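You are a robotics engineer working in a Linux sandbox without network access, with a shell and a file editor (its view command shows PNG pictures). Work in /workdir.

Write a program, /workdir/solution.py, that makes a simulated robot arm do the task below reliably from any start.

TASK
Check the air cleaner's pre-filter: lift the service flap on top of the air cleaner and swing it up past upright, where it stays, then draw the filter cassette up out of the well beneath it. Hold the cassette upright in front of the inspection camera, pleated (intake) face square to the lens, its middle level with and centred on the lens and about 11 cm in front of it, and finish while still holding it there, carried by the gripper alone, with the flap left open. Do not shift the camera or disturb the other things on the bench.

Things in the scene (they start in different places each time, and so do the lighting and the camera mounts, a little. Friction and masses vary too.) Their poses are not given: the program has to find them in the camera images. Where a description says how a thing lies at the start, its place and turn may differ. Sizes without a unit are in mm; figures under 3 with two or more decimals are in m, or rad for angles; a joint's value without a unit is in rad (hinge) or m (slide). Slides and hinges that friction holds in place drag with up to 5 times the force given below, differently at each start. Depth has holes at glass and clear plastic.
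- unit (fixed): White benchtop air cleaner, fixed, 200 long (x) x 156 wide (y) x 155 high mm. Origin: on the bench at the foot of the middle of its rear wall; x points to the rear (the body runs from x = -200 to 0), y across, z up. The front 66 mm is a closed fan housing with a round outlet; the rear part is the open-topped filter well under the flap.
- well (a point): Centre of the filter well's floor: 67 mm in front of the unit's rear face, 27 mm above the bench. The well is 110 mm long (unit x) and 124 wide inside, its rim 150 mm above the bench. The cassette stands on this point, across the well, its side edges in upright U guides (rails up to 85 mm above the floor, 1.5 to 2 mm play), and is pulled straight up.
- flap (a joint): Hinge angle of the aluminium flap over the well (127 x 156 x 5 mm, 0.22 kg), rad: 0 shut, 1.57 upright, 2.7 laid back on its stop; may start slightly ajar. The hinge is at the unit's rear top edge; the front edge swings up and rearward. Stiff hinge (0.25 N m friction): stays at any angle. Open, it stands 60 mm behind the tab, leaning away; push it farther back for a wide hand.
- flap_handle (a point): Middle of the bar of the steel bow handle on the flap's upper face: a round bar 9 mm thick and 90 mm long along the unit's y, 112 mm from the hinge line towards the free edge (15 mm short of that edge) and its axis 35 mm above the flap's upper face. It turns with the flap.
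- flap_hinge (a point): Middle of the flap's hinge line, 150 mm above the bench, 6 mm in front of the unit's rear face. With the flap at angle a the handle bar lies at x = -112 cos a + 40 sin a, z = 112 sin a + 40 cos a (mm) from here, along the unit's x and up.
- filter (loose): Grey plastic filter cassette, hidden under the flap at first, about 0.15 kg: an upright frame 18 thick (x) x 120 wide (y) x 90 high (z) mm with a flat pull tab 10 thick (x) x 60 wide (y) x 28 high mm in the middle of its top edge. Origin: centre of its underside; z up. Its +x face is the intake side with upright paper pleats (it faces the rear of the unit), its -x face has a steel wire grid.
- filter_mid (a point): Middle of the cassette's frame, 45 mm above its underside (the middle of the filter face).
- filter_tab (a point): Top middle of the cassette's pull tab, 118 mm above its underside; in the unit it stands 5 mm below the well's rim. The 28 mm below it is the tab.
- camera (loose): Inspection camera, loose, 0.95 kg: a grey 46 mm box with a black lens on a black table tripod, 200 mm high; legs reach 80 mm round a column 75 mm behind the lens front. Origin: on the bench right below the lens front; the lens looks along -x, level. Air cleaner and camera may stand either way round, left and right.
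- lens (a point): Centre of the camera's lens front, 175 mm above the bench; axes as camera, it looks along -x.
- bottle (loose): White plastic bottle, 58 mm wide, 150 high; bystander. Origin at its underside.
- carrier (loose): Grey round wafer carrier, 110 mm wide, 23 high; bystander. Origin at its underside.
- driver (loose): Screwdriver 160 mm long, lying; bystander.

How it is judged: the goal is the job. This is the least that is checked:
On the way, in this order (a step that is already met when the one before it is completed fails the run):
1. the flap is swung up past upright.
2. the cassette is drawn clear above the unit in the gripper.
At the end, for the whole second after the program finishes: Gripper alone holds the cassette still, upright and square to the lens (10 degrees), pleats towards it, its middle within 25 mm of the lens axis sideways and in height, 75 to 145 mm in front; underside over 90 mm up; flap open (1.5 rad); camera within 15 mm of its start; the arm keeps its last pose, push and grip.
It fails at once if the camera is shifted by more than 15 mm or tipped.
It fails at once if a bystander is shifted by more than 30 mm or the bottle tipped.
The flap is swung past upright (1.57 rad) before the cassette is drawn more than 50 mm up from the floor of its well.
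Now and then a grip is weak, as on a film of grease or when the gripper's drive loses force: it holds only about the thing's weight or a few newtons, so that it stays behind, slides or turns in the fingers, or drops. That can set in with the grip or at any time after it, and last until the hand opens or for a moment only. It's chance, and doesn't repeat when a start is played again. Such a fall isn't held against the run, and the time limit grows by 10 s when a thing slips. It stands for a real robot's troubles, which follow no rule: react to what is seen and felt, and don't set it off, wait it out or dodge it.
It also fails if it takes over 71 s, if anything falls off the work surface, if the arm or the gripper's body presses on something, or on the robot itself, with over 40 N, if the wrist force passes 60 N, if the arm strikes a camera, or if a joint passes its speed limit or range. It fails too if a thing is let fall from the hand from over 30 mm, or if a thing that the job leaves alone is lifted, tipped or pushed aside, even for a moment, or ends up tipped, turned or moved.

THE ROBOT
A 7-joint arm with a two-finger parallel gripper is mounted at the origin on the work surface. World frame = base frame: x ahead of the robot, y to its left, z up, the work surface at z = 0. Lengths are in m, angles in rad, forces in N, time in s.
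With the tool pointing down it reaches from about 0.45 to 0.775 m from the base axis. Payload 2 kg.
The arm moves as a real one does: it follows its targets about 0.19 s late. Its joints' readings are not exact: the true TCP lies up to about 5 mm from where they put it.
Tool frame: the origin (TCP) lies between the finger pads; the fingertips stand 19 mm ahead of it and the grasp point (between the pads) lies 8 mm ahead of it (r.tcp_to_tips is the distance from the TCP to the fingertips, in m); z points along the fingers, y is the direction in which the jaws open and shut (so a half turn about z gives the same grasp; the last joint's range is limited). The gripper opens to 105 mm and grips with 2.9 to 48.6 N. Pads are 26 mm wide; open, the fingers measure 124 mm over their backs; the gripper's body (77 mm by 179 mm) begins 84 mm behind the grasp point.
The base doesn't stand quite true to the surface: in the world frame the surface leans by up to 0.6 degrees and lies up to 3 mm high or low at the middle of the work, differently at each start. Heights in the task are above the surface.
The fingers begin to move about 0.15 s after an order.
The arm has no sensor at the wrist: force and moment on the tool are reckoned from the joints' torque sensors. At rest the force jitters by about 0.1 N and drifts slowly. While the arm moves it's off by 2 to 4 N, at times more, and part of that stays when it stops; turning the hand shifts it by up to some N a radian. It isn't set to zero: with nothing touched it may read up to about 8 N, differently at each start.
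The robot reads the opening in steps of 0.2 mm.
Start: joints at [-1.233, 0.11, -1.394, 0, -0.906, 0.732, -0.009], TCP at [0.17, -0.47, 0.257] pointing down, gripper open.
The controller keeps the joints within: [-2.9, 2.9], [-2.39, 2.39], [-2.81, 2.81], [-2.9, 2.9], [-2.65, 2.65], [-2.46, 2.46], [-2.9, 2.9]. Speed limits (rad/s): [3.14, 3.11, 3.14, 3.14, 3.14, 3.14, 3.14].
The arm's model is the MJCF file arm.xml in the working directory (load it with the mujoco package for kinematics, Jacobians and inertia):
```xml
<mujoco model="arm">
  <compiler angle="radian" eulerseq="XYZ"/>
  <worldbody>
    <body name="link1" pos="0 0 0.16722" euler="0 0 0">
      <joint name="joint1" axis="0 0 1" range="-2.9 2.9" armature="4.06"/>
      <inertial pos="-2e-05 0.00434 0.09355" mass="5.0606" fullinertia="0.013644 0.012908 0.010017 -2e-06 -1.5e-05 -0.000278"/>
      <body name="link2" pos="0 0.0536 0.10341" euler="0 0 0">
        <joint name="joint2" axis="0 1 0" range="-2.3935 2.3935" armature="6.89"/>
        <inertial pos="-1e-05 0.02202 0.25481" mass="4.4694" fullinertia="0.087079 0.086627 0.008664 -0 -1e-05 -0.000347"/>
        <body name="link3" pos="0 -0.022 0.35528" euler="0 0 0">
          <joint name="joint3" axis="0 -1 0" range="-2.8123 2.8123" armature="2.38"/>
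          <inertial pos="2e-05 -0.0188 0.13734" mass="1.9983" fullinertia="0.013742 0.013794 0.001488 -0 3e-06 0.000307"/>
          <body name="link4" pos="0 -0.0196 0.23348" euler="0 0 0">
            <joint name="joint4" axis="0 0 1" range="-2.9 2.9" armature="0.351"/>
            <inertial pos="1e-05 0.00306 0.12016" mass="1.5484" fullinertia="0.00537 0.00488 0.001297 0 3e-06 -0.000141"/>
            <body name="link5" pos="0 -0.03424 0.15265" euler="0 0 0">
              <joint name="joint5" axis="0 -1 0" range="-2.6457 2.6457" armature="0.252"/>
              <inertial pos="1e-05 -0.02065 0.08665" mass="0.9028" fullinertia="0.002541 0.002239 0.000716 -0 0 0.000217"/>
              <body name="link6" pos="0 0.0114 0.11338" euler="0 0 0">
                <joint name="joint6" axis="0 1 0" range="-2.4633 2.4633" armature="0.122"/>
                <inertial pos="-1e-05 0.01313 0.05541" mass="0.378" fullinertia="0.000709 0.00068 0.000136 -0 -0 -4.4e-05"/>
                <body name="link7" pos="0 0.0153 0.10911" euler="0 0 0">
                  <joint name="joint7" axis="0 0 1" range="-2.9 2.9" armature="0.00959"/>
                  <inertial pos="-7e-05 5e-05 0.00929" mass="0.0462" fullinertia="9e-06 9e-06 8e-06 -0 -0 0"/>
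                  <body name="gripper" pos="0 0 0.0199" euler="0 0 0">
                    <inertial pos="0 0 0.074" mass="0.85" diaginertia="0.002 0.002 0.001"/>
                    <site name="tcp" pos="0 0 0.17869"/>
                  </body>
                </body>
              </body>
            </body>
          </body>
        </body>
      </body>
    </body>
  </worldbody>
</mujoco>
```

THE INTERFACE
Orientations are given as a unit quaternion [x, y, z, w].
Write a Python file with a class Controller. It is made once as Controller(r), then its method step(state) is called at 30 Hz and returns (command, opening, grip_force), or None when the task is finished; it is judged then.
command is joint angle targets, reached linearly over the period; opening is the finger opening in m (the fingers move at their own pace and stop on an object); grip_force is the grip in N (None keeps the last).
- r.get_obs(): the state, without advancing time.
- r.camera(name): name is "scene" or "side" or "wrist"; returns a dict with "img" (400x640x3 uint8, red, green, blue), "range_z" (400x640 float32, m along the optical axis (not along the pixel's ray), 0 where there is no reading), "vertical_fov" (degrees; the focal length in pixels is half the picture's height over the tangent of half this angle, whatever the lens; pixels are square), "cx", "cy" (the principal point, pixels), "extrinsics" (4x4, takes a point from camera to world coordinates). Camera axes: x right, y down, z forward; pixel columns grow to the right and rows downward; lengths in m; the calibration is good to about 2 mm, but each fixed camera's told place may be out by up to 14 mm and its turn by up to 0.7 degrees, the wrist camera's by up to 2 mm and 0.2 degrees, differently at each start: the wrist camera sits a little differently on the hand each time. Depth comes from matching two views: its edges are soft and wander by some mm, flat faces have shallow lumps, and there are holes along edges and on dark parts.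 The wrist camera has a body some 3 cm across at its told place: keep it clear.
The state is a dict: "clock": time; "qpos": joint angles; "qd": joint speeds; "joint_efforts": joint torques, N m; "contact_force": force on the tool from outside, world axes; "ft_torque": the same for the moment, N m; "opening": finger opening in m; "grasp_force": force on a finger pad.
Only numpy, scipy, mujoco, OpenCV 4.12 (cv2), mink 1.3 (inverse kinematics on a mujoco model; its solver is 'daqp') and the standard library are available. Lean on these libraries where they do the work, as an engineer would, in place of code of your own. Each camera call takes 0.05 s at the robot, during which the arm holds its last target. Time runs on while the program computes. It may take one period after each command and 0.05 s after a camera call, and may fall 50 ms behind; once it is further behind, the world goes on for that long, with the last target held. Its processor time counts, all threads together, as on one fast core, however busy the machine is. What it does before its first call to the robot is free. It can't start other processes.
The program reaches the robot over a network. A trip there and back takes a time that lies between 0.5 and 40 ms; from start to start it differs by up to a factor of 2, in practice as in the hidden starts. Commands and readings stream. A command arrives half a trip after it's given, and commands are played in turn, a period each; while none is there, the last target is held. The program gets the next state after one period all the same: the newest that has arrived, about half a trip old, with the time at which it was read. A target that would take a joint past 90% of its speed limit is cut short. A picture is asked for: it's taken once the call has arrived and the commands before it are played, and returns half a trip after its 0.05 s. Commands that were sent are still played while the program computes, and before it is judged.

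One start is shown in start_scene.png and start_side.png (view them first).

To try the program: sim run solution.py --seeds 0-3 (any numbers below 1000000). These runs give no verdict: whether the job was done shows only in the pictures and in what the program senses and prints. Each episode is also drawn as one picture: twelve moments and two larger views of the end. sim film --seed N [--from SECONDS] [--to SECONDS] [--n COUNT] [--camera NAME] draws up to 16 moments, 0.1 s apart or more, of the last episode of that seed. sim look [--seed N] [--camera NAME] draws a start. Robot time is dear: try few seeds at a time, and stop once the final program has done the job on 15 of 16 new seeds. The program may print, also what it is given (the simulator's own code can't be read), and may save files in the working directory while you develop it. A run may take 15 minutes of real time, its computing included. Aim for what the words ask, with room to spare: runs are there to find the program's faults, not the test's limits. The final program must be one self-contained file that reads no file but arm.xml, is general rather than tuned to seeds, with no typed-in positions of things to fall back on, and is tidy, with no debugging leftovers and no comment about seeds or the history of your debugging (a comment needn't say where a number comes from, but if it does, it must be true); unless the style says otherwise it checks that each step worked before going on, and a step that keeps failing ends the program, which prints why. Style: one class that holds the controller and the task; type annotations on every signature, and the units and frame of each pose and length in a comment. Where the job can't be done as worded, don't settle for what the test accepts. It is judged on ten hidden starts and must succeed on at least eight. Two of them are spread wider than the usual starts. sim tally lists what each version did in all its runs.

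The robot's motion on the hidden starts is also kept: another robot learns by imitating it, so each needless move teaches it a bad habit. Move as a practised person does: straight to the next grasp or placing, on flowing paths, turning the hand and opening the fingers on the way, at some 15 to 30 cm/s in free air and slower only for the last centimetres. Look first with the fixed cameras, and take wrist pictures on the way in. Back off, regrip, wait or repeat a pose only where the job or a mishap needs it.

View /workdir/start_scene.png

View /workdir/start_side.png

```bash
cd /workdir; ls -la; cat arm.xml | head -5; sim --help; sim run --help; sim film --help; sim look --help; nproc; python -c "import matplotlib; print(matplotlib.__version__)"; python --version
```

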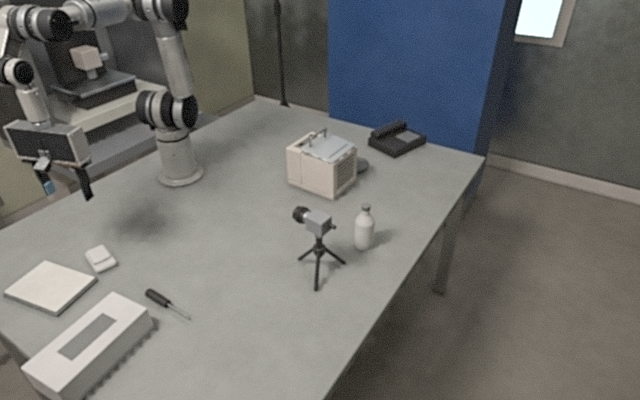

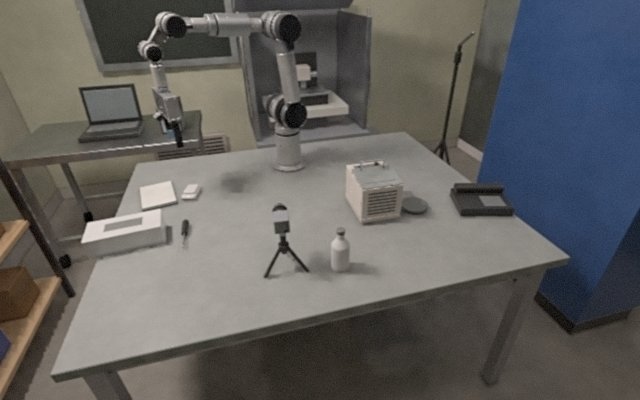

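```text
total 724
drwxr-xr-x  3 agent agent   4096 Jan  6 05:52 .
drwxr-xr-x 23 root  root    4096 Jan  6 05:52 ..
-rw-r--r--  1 agent agent   2399 Jan  1  1970 arm.xml
drwxr-xr-x  2 agent agent   4096 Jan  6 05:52 pics
-rw-r--r--  1 agent agent 373225 Jan  1  1970 start_scene.png
-rw-r--r--  1 agent agent 345681 Jan  1  1970 start_side.png
<mujoco model="arm">
  <compiler angle="radian" eulerseq="XYZ"/>
  <worldbody>
    <body name="link1" pos="0 0 0.16722" euler="0 0 0">
      <joint name="joint1" axis="0 0 1" range="-2.9 2.9" armature="4.06"/>
usage: sim [-h] {run,look,film,tally} ...

positional arguments:
  {run,look,film,tally}

options:
  -h, --help            show this help message and exit
usage: sim run [-h] [--seeds SEEDS] [--film] program

positional arguments:
  program

options:
  -h, --help     show this help message and exit
  --seeds SEEDS
  --film
usage: sim film [-h] [--seed SEED] [--from START] [--to STOP] [--n N]
                [--camera CAMERA]

options:
  -h, --help       show this help message and exit
  --seed SEED
  --from START
  --to STOP
  --n N
  --camera CAMERA
usage: sim look [-h] [--seed SEED] [--camera CAMERA]

options:
  -h, --help       show this help message and exit
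  --seed SEED
  --camera CAMERA
4
Python 3.13.15
Traceback (most recent call last):
  File "<string>", line 1, in <module>
    import matplotlib; print(matplotlib.__version__)
    ^^^^^^^^^^^^^^^^^
ModuleNotFoundError: No module named 'matplotlib'
```

```bash
cd /workdir; mkdir -p data; cat > grab.py <<'E'
import numpy as np, pickle, time, os
class Controller:
    def __init__(s,r):
        s.r=r
        d={n:r.camera(n) for n in ("scene","side","wrist")}
        d['obs']=r.get_obs()
        k=len(os.listdir('data'))
        pickle.dump(d,open(f'data/s{time.time():.3f}_{os.getpid()}.pkl','wb'))
        print(d['obs'], r.tcp_to_tips, [a for a in dir(r) if not a.startswith('_')])
        for n in ("scene","side","wrist"): print(n,{k:v for k,v in d[n].items() if k not in('img','range_z')})
    def step(s,st): return None
E
time sim run grab.py --seeds 0-1; ls data pics
```

```text
seed 0: ran (1.46 s)
  peaks (forces smoothed over 0.04 s; joint_speed as a share of its limit): {'wrist_N': 0.02, 'joint_speed': 0.0}
  printed:
    {'clock': 0.1583, 'qpos': array([-1.23289843e+00,  1.10652812e-01, -1.39455848e+00,  7.49106714e-05,
           -9.06110690e-01,  7.31707807e-01, -8.89790086e-03]), 'qd': array([ 0.00010044, -0.00031447, -0.00086477,  0.00071342, -0.00056107,
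           -0.00064369, -0.00031779]), 'joint_efforts': array([ -1.7012996 , -23.41922426,  20.80725191,  -2.23000841,
             2.69266129,  -0.60704601,  -0.13830015]), 'contact_force': array([ 2.66000477,  3.26758326, -5.36685283]), 'ft_torque': array([ 0.57815145, -0.70911386, -0.1464653 ]), 'grasp_force': 0.0, 'opening': 0.105083} 0.019 ['MotionError', 'camera', 'get_obs', 'tcp_to_tips']
    scene {'vertical_fov': 49.89201089061727, 'cx': 317.7362953279236, 'cy': 196.37092863557953, 'extrinsics': array([[ 0.8403134 ,  0.3162254 , -0.44031226,  1.22046186],
           [ 0.54208908, -0.48480817,  0.68636759, -0.88184506],
           [ 0.00357988, -0.81545235, -0.57881314,  0.88834741],
           [ 0.        ,  0.        ,  0.        ,  1.        ]])}
    side {'vertical_fov': 59.289173956104584, 'cx': 322.76262566717503, 'cy': 204.50617952276474, 'extrinsics': array([[ 0.24453581,  0.50113556, -0.83009963,  1.60859815],
           [ 0.96941476, -0.10789124,  0.22044159, -0.26775234],
           [ 0.02091064, -0.8586167 , -0.51219148,  0.72523115],
           [ 0.        ,  0.        ,  0.        ,  1.        ]])}
    wrist {'vertical_fov': 58.35458808241823, 'cx': 321.13900249874615, 'cy': 203.14437035937564, 'extrinsics': array([[-9.40148208e-01, -3.29733767e-01, -8.60057514e-02,
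             1.99907063e-01],
           [-3.40765660e-01,  9.09958126e-01,  2.36336570e-01,
            -5.38125270e-01],
           [ 3.33484963e-04,  2.51499209e-01, -9.67857446e-01,
             4.16072139e-01],
           [ 0.00000000e+00,  0.00000000e+00,  0.00000000e+00,
             1.00000000e+00]])}
seed 1: ran (1.46 s)
  peaks (forces smoothed over 0.04 s; joint_speed as a share of its limit): {'wrist_N': 0.02, 'joint_speed': 0.0}
  printed:
    {'clock': 0.1583, 'qpos': array([-1.23290417e+00,  1.10650696e-01, -1.39455919e+00,  7.58192778e-05,
           -9.06105054e-01,  7.31709890e-01, -8.90106574e-03]), 'qd': array([-7.82490395e-05,  8.12700670e-04,  1.27567100e-03, -2.82055963e-05,
           -1.77437121e-03,  2.04021566e-04, -5.16021039e-06]), 'joint_efforts': array([ 9.18736191e-01, -3.29172264e+01,  2.06549481e+01, -1.37099032e-01,
            5.05628659e-01,  7.44413296e-01,  2.74707847e-02]), 'contact_force': array([-0.06482169, -4.430631  , -1.42882341]), 'ft_torque': array([-0.23089967, -0.01269468,  0.02943114]), 'grasp_force': 0.0, 'opening': 0.105083} 0.019 ['MotionError', 'camera', 'get_obs', 'tcp_to_tips']
    scene {'vertical_fov': 49.89201089061727, 'cx': 317.7362953279236, 'cy': 196.37092863557953, 'extrinsics': array([[ 0.84239613,  0.30155245, -0.44658133,  1.23352832],
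           [ 0.53884979, -0.46662685,  0.70135603, -0.89550341],
           [ 0.00310879, -0.83145986, -0.55557613,  0.84024147],
           [ 0.        ,  0.        ,  0.        ,  1.        ]])}
    side {'vertical_fov': 59.289173956104584, 'cx': 322.76262566717503, 'cy': 204.50617952276474, 'extrinsics': array([[ 0.26905304,  0.49503671, -0.82616531,  1.61435656],
           [ 0.96273109, -0.16277584,  0.21599275, -0.24981006],
           [-0.02755541, -0.85348854, -0.52038257,  0.73168197],
           [ 0.        ,  0.        ,  0.        ,  1.        ]])}
    wrist {'vertical_fov': 58.35458808241823, 'cx': 321.13900249874615, 'cy': 203.14437035937564, 'extrinsics': array([[-9.40150761e-01, -3.29726469e-01, -8.60058214e-02,
             1.99901420e-01],
           [-3.40758612e-01,  9.09962594e-01,  2.36329526e-01,
            -5.38128306e-01],
           [ 3.37980009e-04,  2.51492609e-01, -9.67859160e-01,
             4.16072700e-01],
           [ 0.00000000e+00,  0.00000000e+00,  0.00000000e+00,
             1.00000000e+00]])}
2 run
data:
s1799214761.614_879.pkl
s1799214762.029_880.pkl

pics:

real	0m3.613s
user	0m0.028s
sys	0m0.011s
```

```bash
cd /workdir; rm data/*; sed -i '/print/d' grab.py; sim run grab.py --seeds 0-15 | tail -2; cd data; i=0; for f in $(ls | sort); do mv $f start$i.pkl; i=$((i+1)); done; cd ..; cat > v1.py <<'E'
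import pickle,numpy as np,cv2
def cloud(c):
    z=c['range_z'];f=200/np.tan(np.radians(c['vertical_fov'])/2)
    v,u=np.mgrid[:400,:640]
    P=np.stack([(u-c['cx'])/f*z,(v-c['cy'])/f*z,z],-1)
    T=c['extrinsics'];return P@T[:3,:3].T+T[:3,3], z>0
if __name__=='__main__':
    ims=[];tops=[]
    for i in range(16):
        d=pickle.load(open(f'data/start{i}.pkl','rb'))
        ims.append(cv2.resize(d['side']['img'][100:330,120:560,::-1],None,fx=1,fy=1))
        top=np.zeros((500,400,3),np.uint8)
        for n,ch in(('scene',2),('side',1)):
            P,ok=cloud(d[n]);P=P[ok];P=P[(P[:,2]>0.025)&(P[:,2]<.25)]
            u=((P[:,0]-0.2)*500).astype(int);v=((0.5-P[:,1])*500).astype(int)
            k=(u>=0)&(u<400)&(v>=0)&(v<500)
            np.maximum.at(top[...,ch],(v[k],u[k]),np.clip(P[k,2]*1000+60,0,255).astype(np.uint8))
        top[:,0]=top[0]=80 if 0 else 0
        top[:,0]=90;top[0]=90
        tops.append(top)
    g=lambda a:np.vstack([np.hstack(a[i*4:i*4+4]) for i in range(4)])
    cv2.imwrite('pics/a.png',g(ims));cv2.imwrite('pics/b.png',g(tops))
E
python v1.py
```

View /workdir/pics/a.png

View /workdir/pics/b.png

```text
  peaks (forces smoothed over 0.04 s; joint_speed as a share of its limit): {'wrist_N': 0.02, 'joint_speed': 0.0}
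16 run
```

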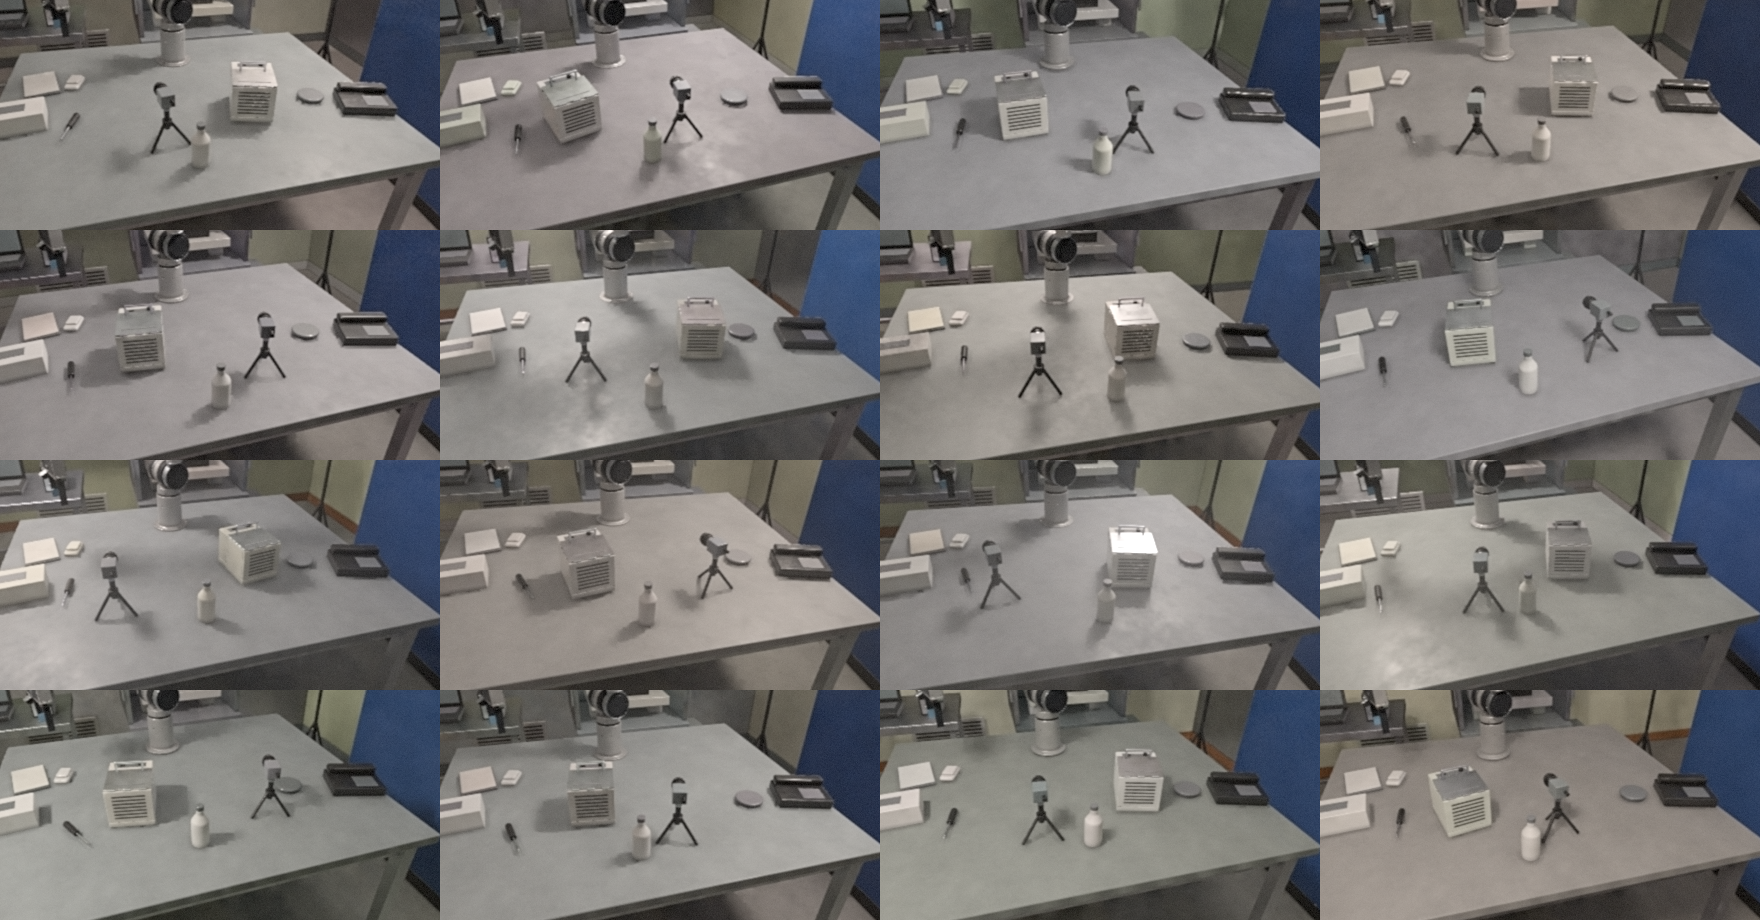

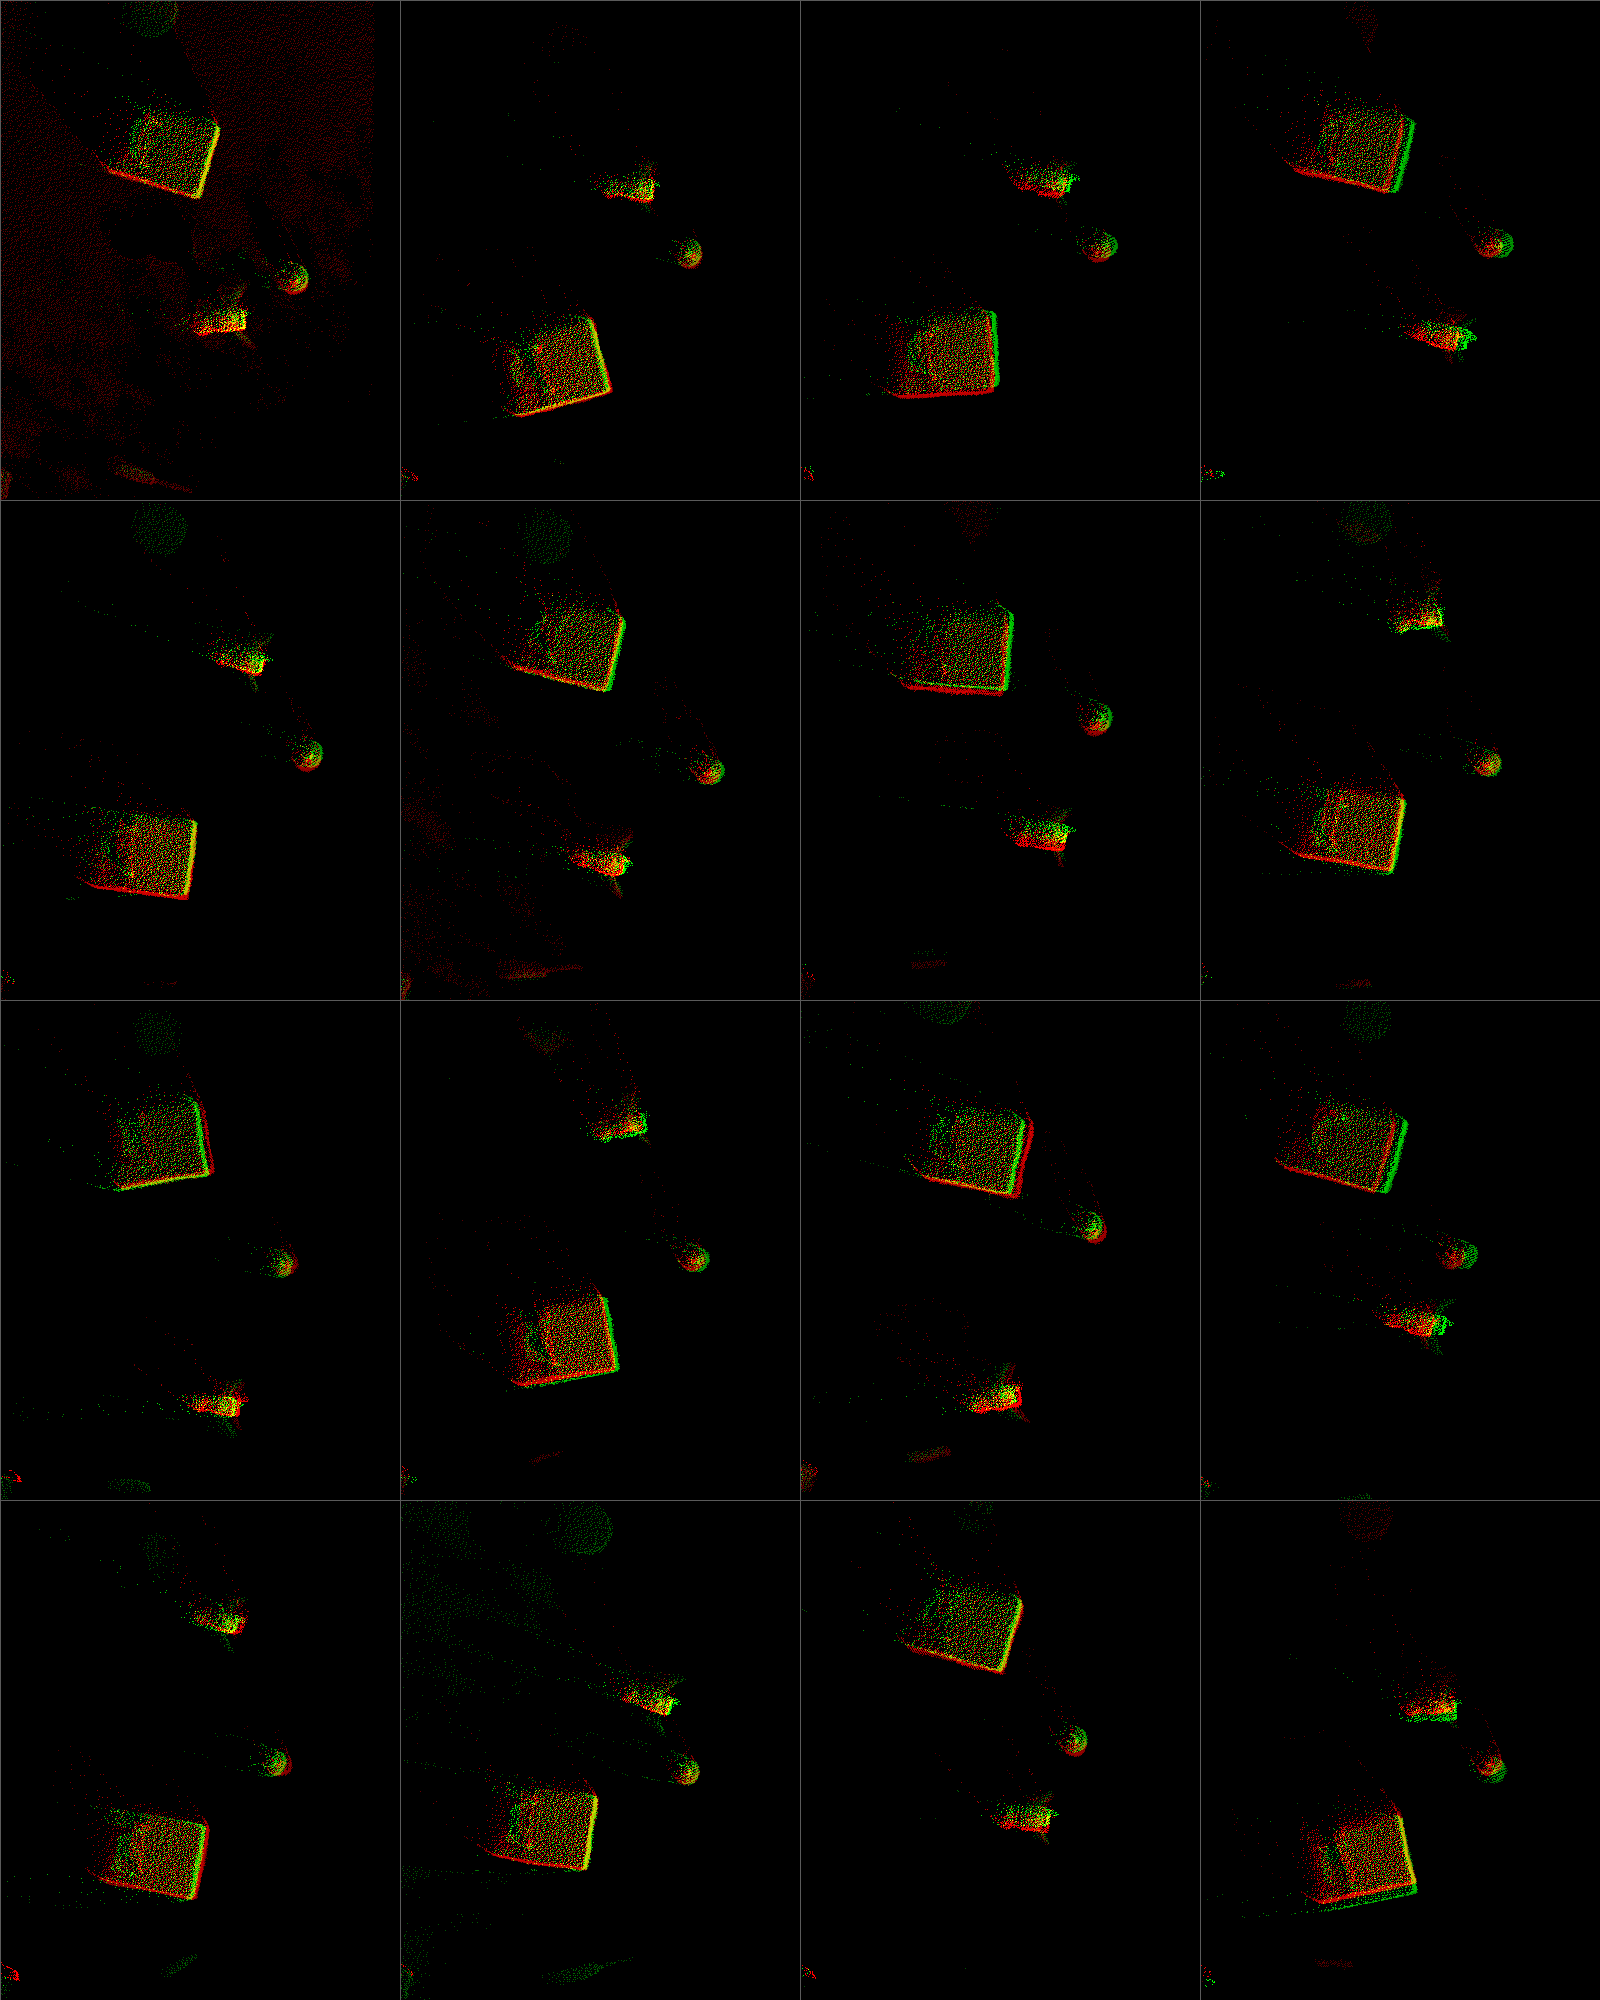

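```bash
cd /workdir; cat > v2.py <<'E'
import pickle,numpy as np,cv2,mujoco
d=pickle.load(open('data/start0.pkl','rb'))
m=mujoco.MjModel.from_xml_path('arm.xml');D=mujoco.MjData(m);D.qpos[:]=d['obs']['qpos'];mujoco.mj_kinematics(m,D)
T=np.eye(4);T[:3,:3]=D.site_xmat[0].reshape(3,3);T[:3,3]=D.site_xpos[0]
np.set_printoptions(precision=4,suppress=True)
print(T);print(np.linalg.inv(T)@d['wrist']['extrinsics'])
w=d['wrist'];dep=cv2.applyColorMap(np.clip(w['range_z']*500,0,255).astype(np.uint8),cv2.COLORMAP_TURBO)
a=np.hstack([w['img'][...,::-1],dep])
b=np.hstack([cv2.resize(d['scene']['img'][60:220,0:160,::-1],(640,640),interpolation=cv2.INTER_CUBIC),cv2.resize(d['side']['img'][30:190,90:250,::-1],(640,640),interpolation=cv2.INTER_CUBIC)])
cv2.imwrite('pics/a.png',np.vstack([a,b]))
E
python v2.py
```

View /workdir/pics/a.png

```text
[[-0.3399  0.9405 -0.0004  0.1699]
 [ 0.9405  0.3399  0.0014 -0.47  ]
 [ 0.0014  0.0001 -1.      0.2569]
 [ 0.      0.      0.      1.    ]]
[[-0.0009  0.9682  0.2501 -0.0741]
 [-1.     -0.0008 -0.0006  0.0051]
 [-0.0004 -0.2501  0.9682 -0.1593]
 [ 0.      0.      0.      1.    ]]
```

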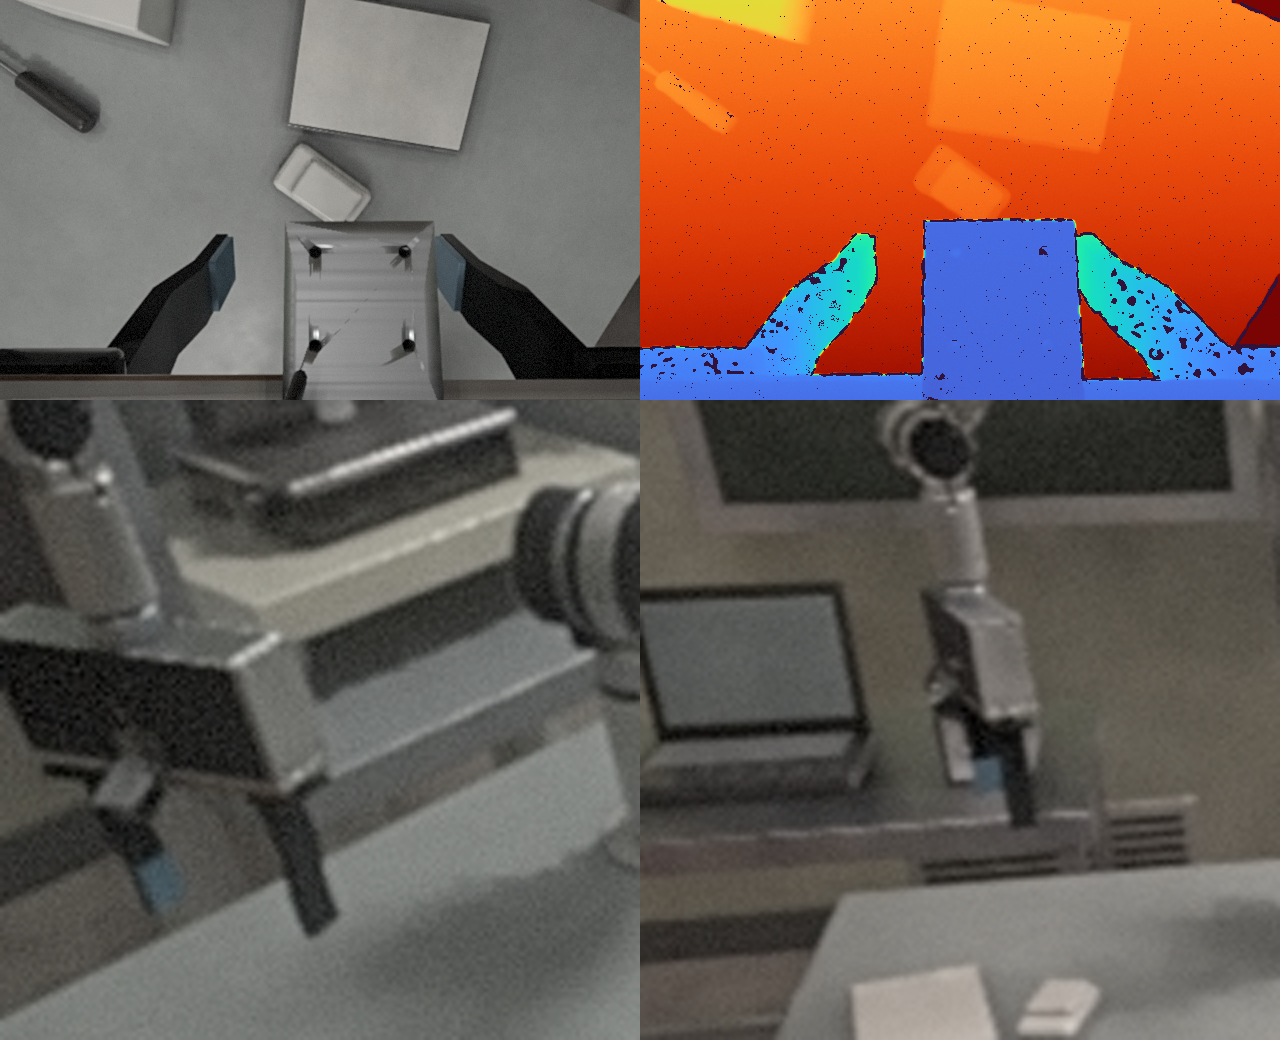

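```bash
cd /workdir; cat >> v2.py <<'E'
from v1 import cloud
for s in range(4):
    d=pickle.load(open(f'data/start{s}.pkl','rb'))
    P,ok=cloud(d['wrist']);Q=(P[ok]-T[:3,3])@T[:3,:3]*1000
    Q=Q[Q[:,2]<25]
    F=Q[(Q[:,0]>-20)&(Q[:,0]<20)]
    print(s)
    for z in range(-70,25,8):
        k=(abs(F[:,2]-z)<2); a=F[k&(F[:,1]>35)];b=F[k&(F[:,1]<-35)]
        if len(a) and len(b):print(z,np.percentile(a[:,1],[2,98]).round(1),np.percentile(b[:,1],[2,98]).round(1),np.percentile(a[:,0],[2,98]).round(1))
    B=Q[(Q[:,0]<-40)&(abs(Q[:,1])<25)&(Q[:,2]<-50)];print(np.percentile(B,[1,99],axis=0))
E
python v2.py
```

```text
[[-0.3399  0.9405 -0.0004  0.1699]
 [ 0.9405  0.3399  0.0014 -0.47  ]
 [ 0.0014  0.0001 -1.      0.2569]
 [ 0.      0.      0.      1.    ]]
[[-0.0009  0.9682  0.2501 -0.0741]
 [-1.     -0.0008 -0.0006  0.0051]
 [-0.0004 -0.2501  0.9682 -0.1593]
 [ 0.      0.      0.      1.    ]]
0
-70 [53.6 71.8] [-68.3 -58.3] [-12.8   1.2]
-62 [54.6 69.9] [-69.1 -59.1] [-12.6   7.3]
-54 [56.3 67.2] [-71.1 -59.8] [-12.8  11.7]
-46 [57.1 66.6] [-68.9 -60.8] [-12.5  13.3]
-38 [55.5 68.4] [-69.5 -59.4] [-12.4  12.6]
-30 [53.8 68.4] [-70.4 -57.4] [-12.4  13.5]
-22 [52.9 76.9] [-67.7 -56.8] [-12.3  15.2]
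-14 [50.  60.2] [-63.6 -53.7] [-12.2  13.4]
-6 [50.  59.5] [-73.6 -53.6] [-12.1  14.5]
2 [49.9 66.4] [-65.7 -51.7] [-12.   10.3]
10 [49.9 58.7] [-68.9 -53.7] [-12.1  11.7]
18 [50.7 72.5] [-71.2 -56. ] [-11.1   9. ]
[[ -54.2667  -15.2652 -104.3085]
 [ -40.1481   11.2352  -88.5399]]
1
-70 [56.2 72.6] [-65.  -56.1] [-13.3   0.1]
-62 [57.2 68.4] [-66.8 -56.9] [-13.1   6.1]
-54 [58.  68.7] [-65.6 -58.1] [-13.1  12.3]
-46 [59.1 73.9] [-66.6 -59.1] [-13.   11.7]
-38 [57.4 68.1] [-67.4 -57.6] [-12.6  13.4]
-30 [55.8 67.1] [-64.8 -55.6] [-12.5  12.3]
-22 [55.1 69. ] [-65.3 -54.6] [-12.7  14.4]
-14 [51.9 63.7] [-62.1 -51.8] [-12.5  12. ]
-6 [52.  69.5] [-66.  -51.6] [-12.7  12.9]
2 [51.9 71.9] [-61.9 -51.6] [-12.7  12.3]
10 [51.9 62.1] [-71.9 -51.9] [-12.5  12.6]
18 [53.1 66.7] [-81.9 -51.8] [-11.3  18.1]
[[ -54.5578  -13.1334 -104.235 ]
 [ -40.1496   13.4042  -86.7497]]
2
-70 [55. 91.] [-67.2 -57.6] [-14.   -2.3]
-62 [55.9 68.1] [-67.6 -58.7] [-13.8   5.3]
-54 [56.8 67.9] [-73.6 -59.5] [-13.8  10.7]
-46 [57.9 67.8] [-67.4 -60.3] [-13.8  11.3]
-38 [56.2 64.9] [-75.7 -59. ] [-13.6  12.3]
-30 [54.2 64.3] [-68.5 -56.9] [-13.7  11.8]
-22 [53.6 69.8] [-65.3 -53.3] [-13.5  12.7]
-14 [50.9 64. ] [-66.7 -52.5] [-13.5  12.7]
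-6 [50.8 61.1] [-66.6 -52.7] [-13.3  13.7]
2 [50.6 62. ] [-76.3 -51.5] [-13.6  11.5]
10 [50.7 59.1] [-67.7 -53. ] [-13.4  15.7]
18 [52.1 77. ] [-89.6 -54.4] [-11.8  17.8]
[[ -55.3307  -14.624  -105.0889]
 [ -40.1528   11.8614  -89.6569]]
3
-70 [54.4 72.8] [-68.1 -57.5] [-12.5   0.2]
-62 [55.3 84.3] [-66.5 -58.5] [-12.4   6.4]
-54 [56.7 89.8] [-70.1 -59.4] [-12.4  11.3]
-46 [57.6 69.1] [-68.4 -60.5] [-12.3  12.1]
-38 [56.1 66.4] [-69.2 -59. ] [-12.2  14. ]
-30 [54.3 64.9] [-72.5 -57.2] [-12.3  13.6]
-22 [53.2 71.7] [-70.1 -56.3] [-12.3  17.8]
-14 [50.6 58.1] [-63.2 -53.5] [-11.9  12.4]
-6 [50.3 66.3] [-69.1 -53.4] [-12.5  12. ]
2 [50.2 62. ] [-62.6 -53.5] [-12.1  13.1]
10 [50.3 60.6] [-65.6 -53.3] [-12.1  15.3]
18 [51.2 61.7] [-69.  -54.6] [-11.4  17.8]
[[ -53.8139  -14.7121 -103.3737]
 [ -40.1435   11.7775  -89.4871]]
```

```bash
cd /workdir; cat > rough.py <<'E'
import numpy as np, cv2
from scipy.optimize import least_squares
from scipy.spatial.transform import Rotation as Rot
def cloud(c,st=1):
    z=c['range_z'][::st,::st];f=200/np.tan(np.radians(c['vertical_fov'])/2)
    v,u=np.nonzero(z>0);z=z[v,u]
    P=np.stack([(u*st-c['cx'])/f*z,(v*st-c['cy'])/f*z,z],-1)
    T=c['extrinsics'];return P@T[:3,:3].T+T[:3,3]
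def level(P):
    P=P[(np.hypot(P[:,0],P[:,1])>.25)&(np.hypot(P[:,0],P[:,1])<1.0)&(P[:,0]>0)]
    S=P[::20];A=np.c_[S[:,:2],np.ones(len(S))];c=np.zeros(3)
    for b in(.05,.015,.007,.005):
        k=abs(S[:,2]-A@c)<b;c=np.linalg.lstsq(A[k],S[k,2],rcond=None)[0]
    P=P.copy();P[:,2]-=P[:,:2]@c[:2]+c[2];return P
def blob(P,cell=.01):
    ij=((P[:,:2]-P[:,:2].min(0))/cell).astype(int);g=np.zeros(ij.max(0)+1,np.int32);np.add.at(g,tuple(ij.T),1)
    n,l=cv2.connectedComponents((g>=3).astype(np.uint8));l=l[tuple(ij.T)];c=np.bincount(l);c[0]=0;return P[l==c.argmax()]
def box(Q,c,h):
    d=abs(Q-c)-h;return np.linalg.norm(np.maximum(d,0),axis=1)+np.minimum(d.max(1),0)
def loc(P,p): return (P-[p[0],p[1],0])@Rot.from_euler('z',p[2]).as_matrix()
def rough(d):
    Cs=[level(cloud(d[n])) for n in('scene','side')];P=np.vstack(Cs)
    B=blob(P[(P[:,2]>.13)&(P[:,2]<.21)]);c=B[:,:2].mean(0)
    fits=[]
    for C in Cs:
        Q=C[(np.linalg.norm(C[:,:2]-c,axis=1)<.16)&(C[:,2]>.04)&(C[:,2]<.165)][::4]
        fits.append(least_squares(lambda p:box(loc(Q,p),[-.1,0,.0775],[.1,.078,.0775]),[c[0]+.09,c[1],0],loss='cauchy',f_scale=.004,x_scale=[1,1,10]).x)
    u=np.mean(fits,0)
    H=P[(P[:,2]>.165)&(P[:,2]<.21)];H=H[box(loc(H,u),[-.1,0,.0775],[.1,.078,.2])>.04]
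    return u,blob(H).mean(0),fits
if __name__=='__main__':
    import pickle,time
    np.set_printoptions(precision=3,suppress=True)
    for i in range(16):
        d=pickle.load(open(f'data/start{i}.pkl','rb'));t=time.time();u,c,f=rough(d)
        print(i,u,f[0]-f[1],c,'r_end %.3f'%np.hypot(u[0]+.087*np.cos(u[2]),u[1]+.087*np.sin(u[2])),round(time.time()-t,3))
E
python rough.py
cat > ik0.py <<'E'
import mujoco,mink,numpy as np,time
from scipy.spatial.transform import Rotation as Rot
np.set_printoptions(precision=2,suppress=True)
m=mujoco.MjModel.from_xml_path('arm.xml');c=mink.Configuration(m)
q0=np.array([-1.233, 0.11, -1.394, 0, -0.906, 0.732, -0.009]);c.update(q0)
ft=mink.FrameTask('tcp','site',1.,.3,lm_damping=1e-3);pt=mink.PostureTask(m,cost=[0,0,0,.02,.003,.003,0]);pt.set_target(q0)
def go(p,yaw,tilt,n=60):
    T=np.eye(4);T[:3,:3]=Rot.from_euler('z',yaw).as_matrix()@Rot.from_euler('y',tilt).as_matrix()@np.array([[0,1,0],[1,0,0],[0,0,-1]]);T[:3,3]=p
    ft.set_target(mink.SE3.from_matrix(T))
    for i in range(n): c.integrate_inplace(mink.solve_ik(c,[ft,pt],1.,'daqp',damping=1e-3),1.)
    print(p,tilt,c.q,np.round(ft.compute_error(c)*1000,1))
t=time.time();go([.4,-.2,.3],0,0);print((time.time()-t)/60)
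for r in(.5,.6,.7,.75,.78,.8,.81):go([r,0,.232],0,0)
E
python ik0.py
```

```text
0 [ 0.618  0.179 -0.292] [ 0.001 -0.001 -0.024] [ 0.654 -0.149  0.187] r_end 0.718 0.1
1 [ 0.6   -0.208  0.26 ] [0.003 0.001 0.013] [0.675 0.115 0.187] r_end 0.709 0.099
2 [ 0.587 -0.2    0.054] [-0.009 -0.011  0.009] [0.703 0.13  0.187] r_end 0.701 0.087
3 [ 0.601  0.192 -0.236] [-0.02   0.005  0.017] [ 0.693 -0.177  0.188] r_end 0.707 0.083
4 [ 0.582 -0.219 -0.13 ] [ 0.002 -0.     0.006] [0.695 0.172 0.186] r_end 0.707 0.083
5 [ 0.631  0.195 -0.238] [-0.004  0.003 -0.012] [ 0.617 -0.229  0.187] r_end 0.736 0.082
6 [ 0.613  0.195 -0.074] [-0.01  -0.009  0.015] [ 0.695 -0.177  0.189] r_end 0.725 0.084
7 [ 0.595 -0.169 -0.169] [-0.002  0.012  0.001] [0.648 0.256 0.185] r_end 0.706 0.096
8 [0.607 0.231 0.168] [0.013 0.005 0.002] [ 0.647 -0.313  0.188] r_end 0.735 0.094
9 [ 0.618 -0.163  0.172] [-0.007  0.006 -0.003] [0.653 0.242 0.185] r_end 0.720 0.092
10 [0.544 0.205 1.367] [ 0.212 -0.045 -3.165] [ 0.602 -0.302  0.188] r_end 0.632 0.085
11 [ 0.583  0.19  -0.277] [-0.023  0.003 -0.002] [ 0.642 -0.15   0.188] r_end 0.687 0.084
12 [ 0.6   -0.225 -0.185] [ 0.009  0.007 -0.012] [0.65  0.251 0.186] r_end 0.727 0.09
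13 [ 0.581 -0.167 -0.148] [ 0.001  0.008 -0.006] [0.711 0.093 0.188] r_end 0.691 0.071
14 [ 0.624  0.229 -0.282] [ 0.003 -0.002  0.013] [ 0.663 -0.143  0.187] r_end 0.737 0.063
15 [ 0.613 -0.198  0.217] [-0.004  0.02   0.002] [0.674 0.079 0.187] r_end 0.721 0.086
[0.4, -0.2, 0.3] 0 [-0.47 -0.04 -1.44 -0.   -0.97  0.77  1.1 ] [ 0. -0. -0.  0.  0. -0.]
0.0003237565358479818
[0.5, 0, 0.232] 0 [-0.01  0.12 -1.45  0.   -0.88  0.7   1.56] [-0. -0.  0. -0. -0. -0.]
[0.6, 0, 0.232] 0 [-0.01  0.39 -1.13  0.   -0.84  0.78  1.56] [-0.  0. -0.  0.  0.  0.]
[0.7, 0, 0.232] 0 [-0.01  0.7  -0.7  -0.   -0.83  0.92  1.56] [-0.  0. -0.  0.  0.  0.]
[0.75, 0, 0.232] 0 [-0.01  0.92 -0.36  0.   -0.82  1.04  1.56] [-0.   0.  -0.   0.1  0.   0. ]
[0.78, 0, 0.232] 0 [-0.01  1.1  -0.08  0.   -0.75  1.22  1.57] [-0.   0.1 -0.   0.2  0.   0. ]
[0.8, 0, 0.232] 0 [-0.01  1.21  0.04  0.   -0.5   1.48  1.57] [ 0.   0.2 -0.1  0.7 -0.   0. ]
[0.81, 0, 0.232] 0 [-0.01  1.23  0.03  0.   -0.24  1.7   1.57] [ 0.   0.6 -0.2  2.1 -0.   0. ]
```

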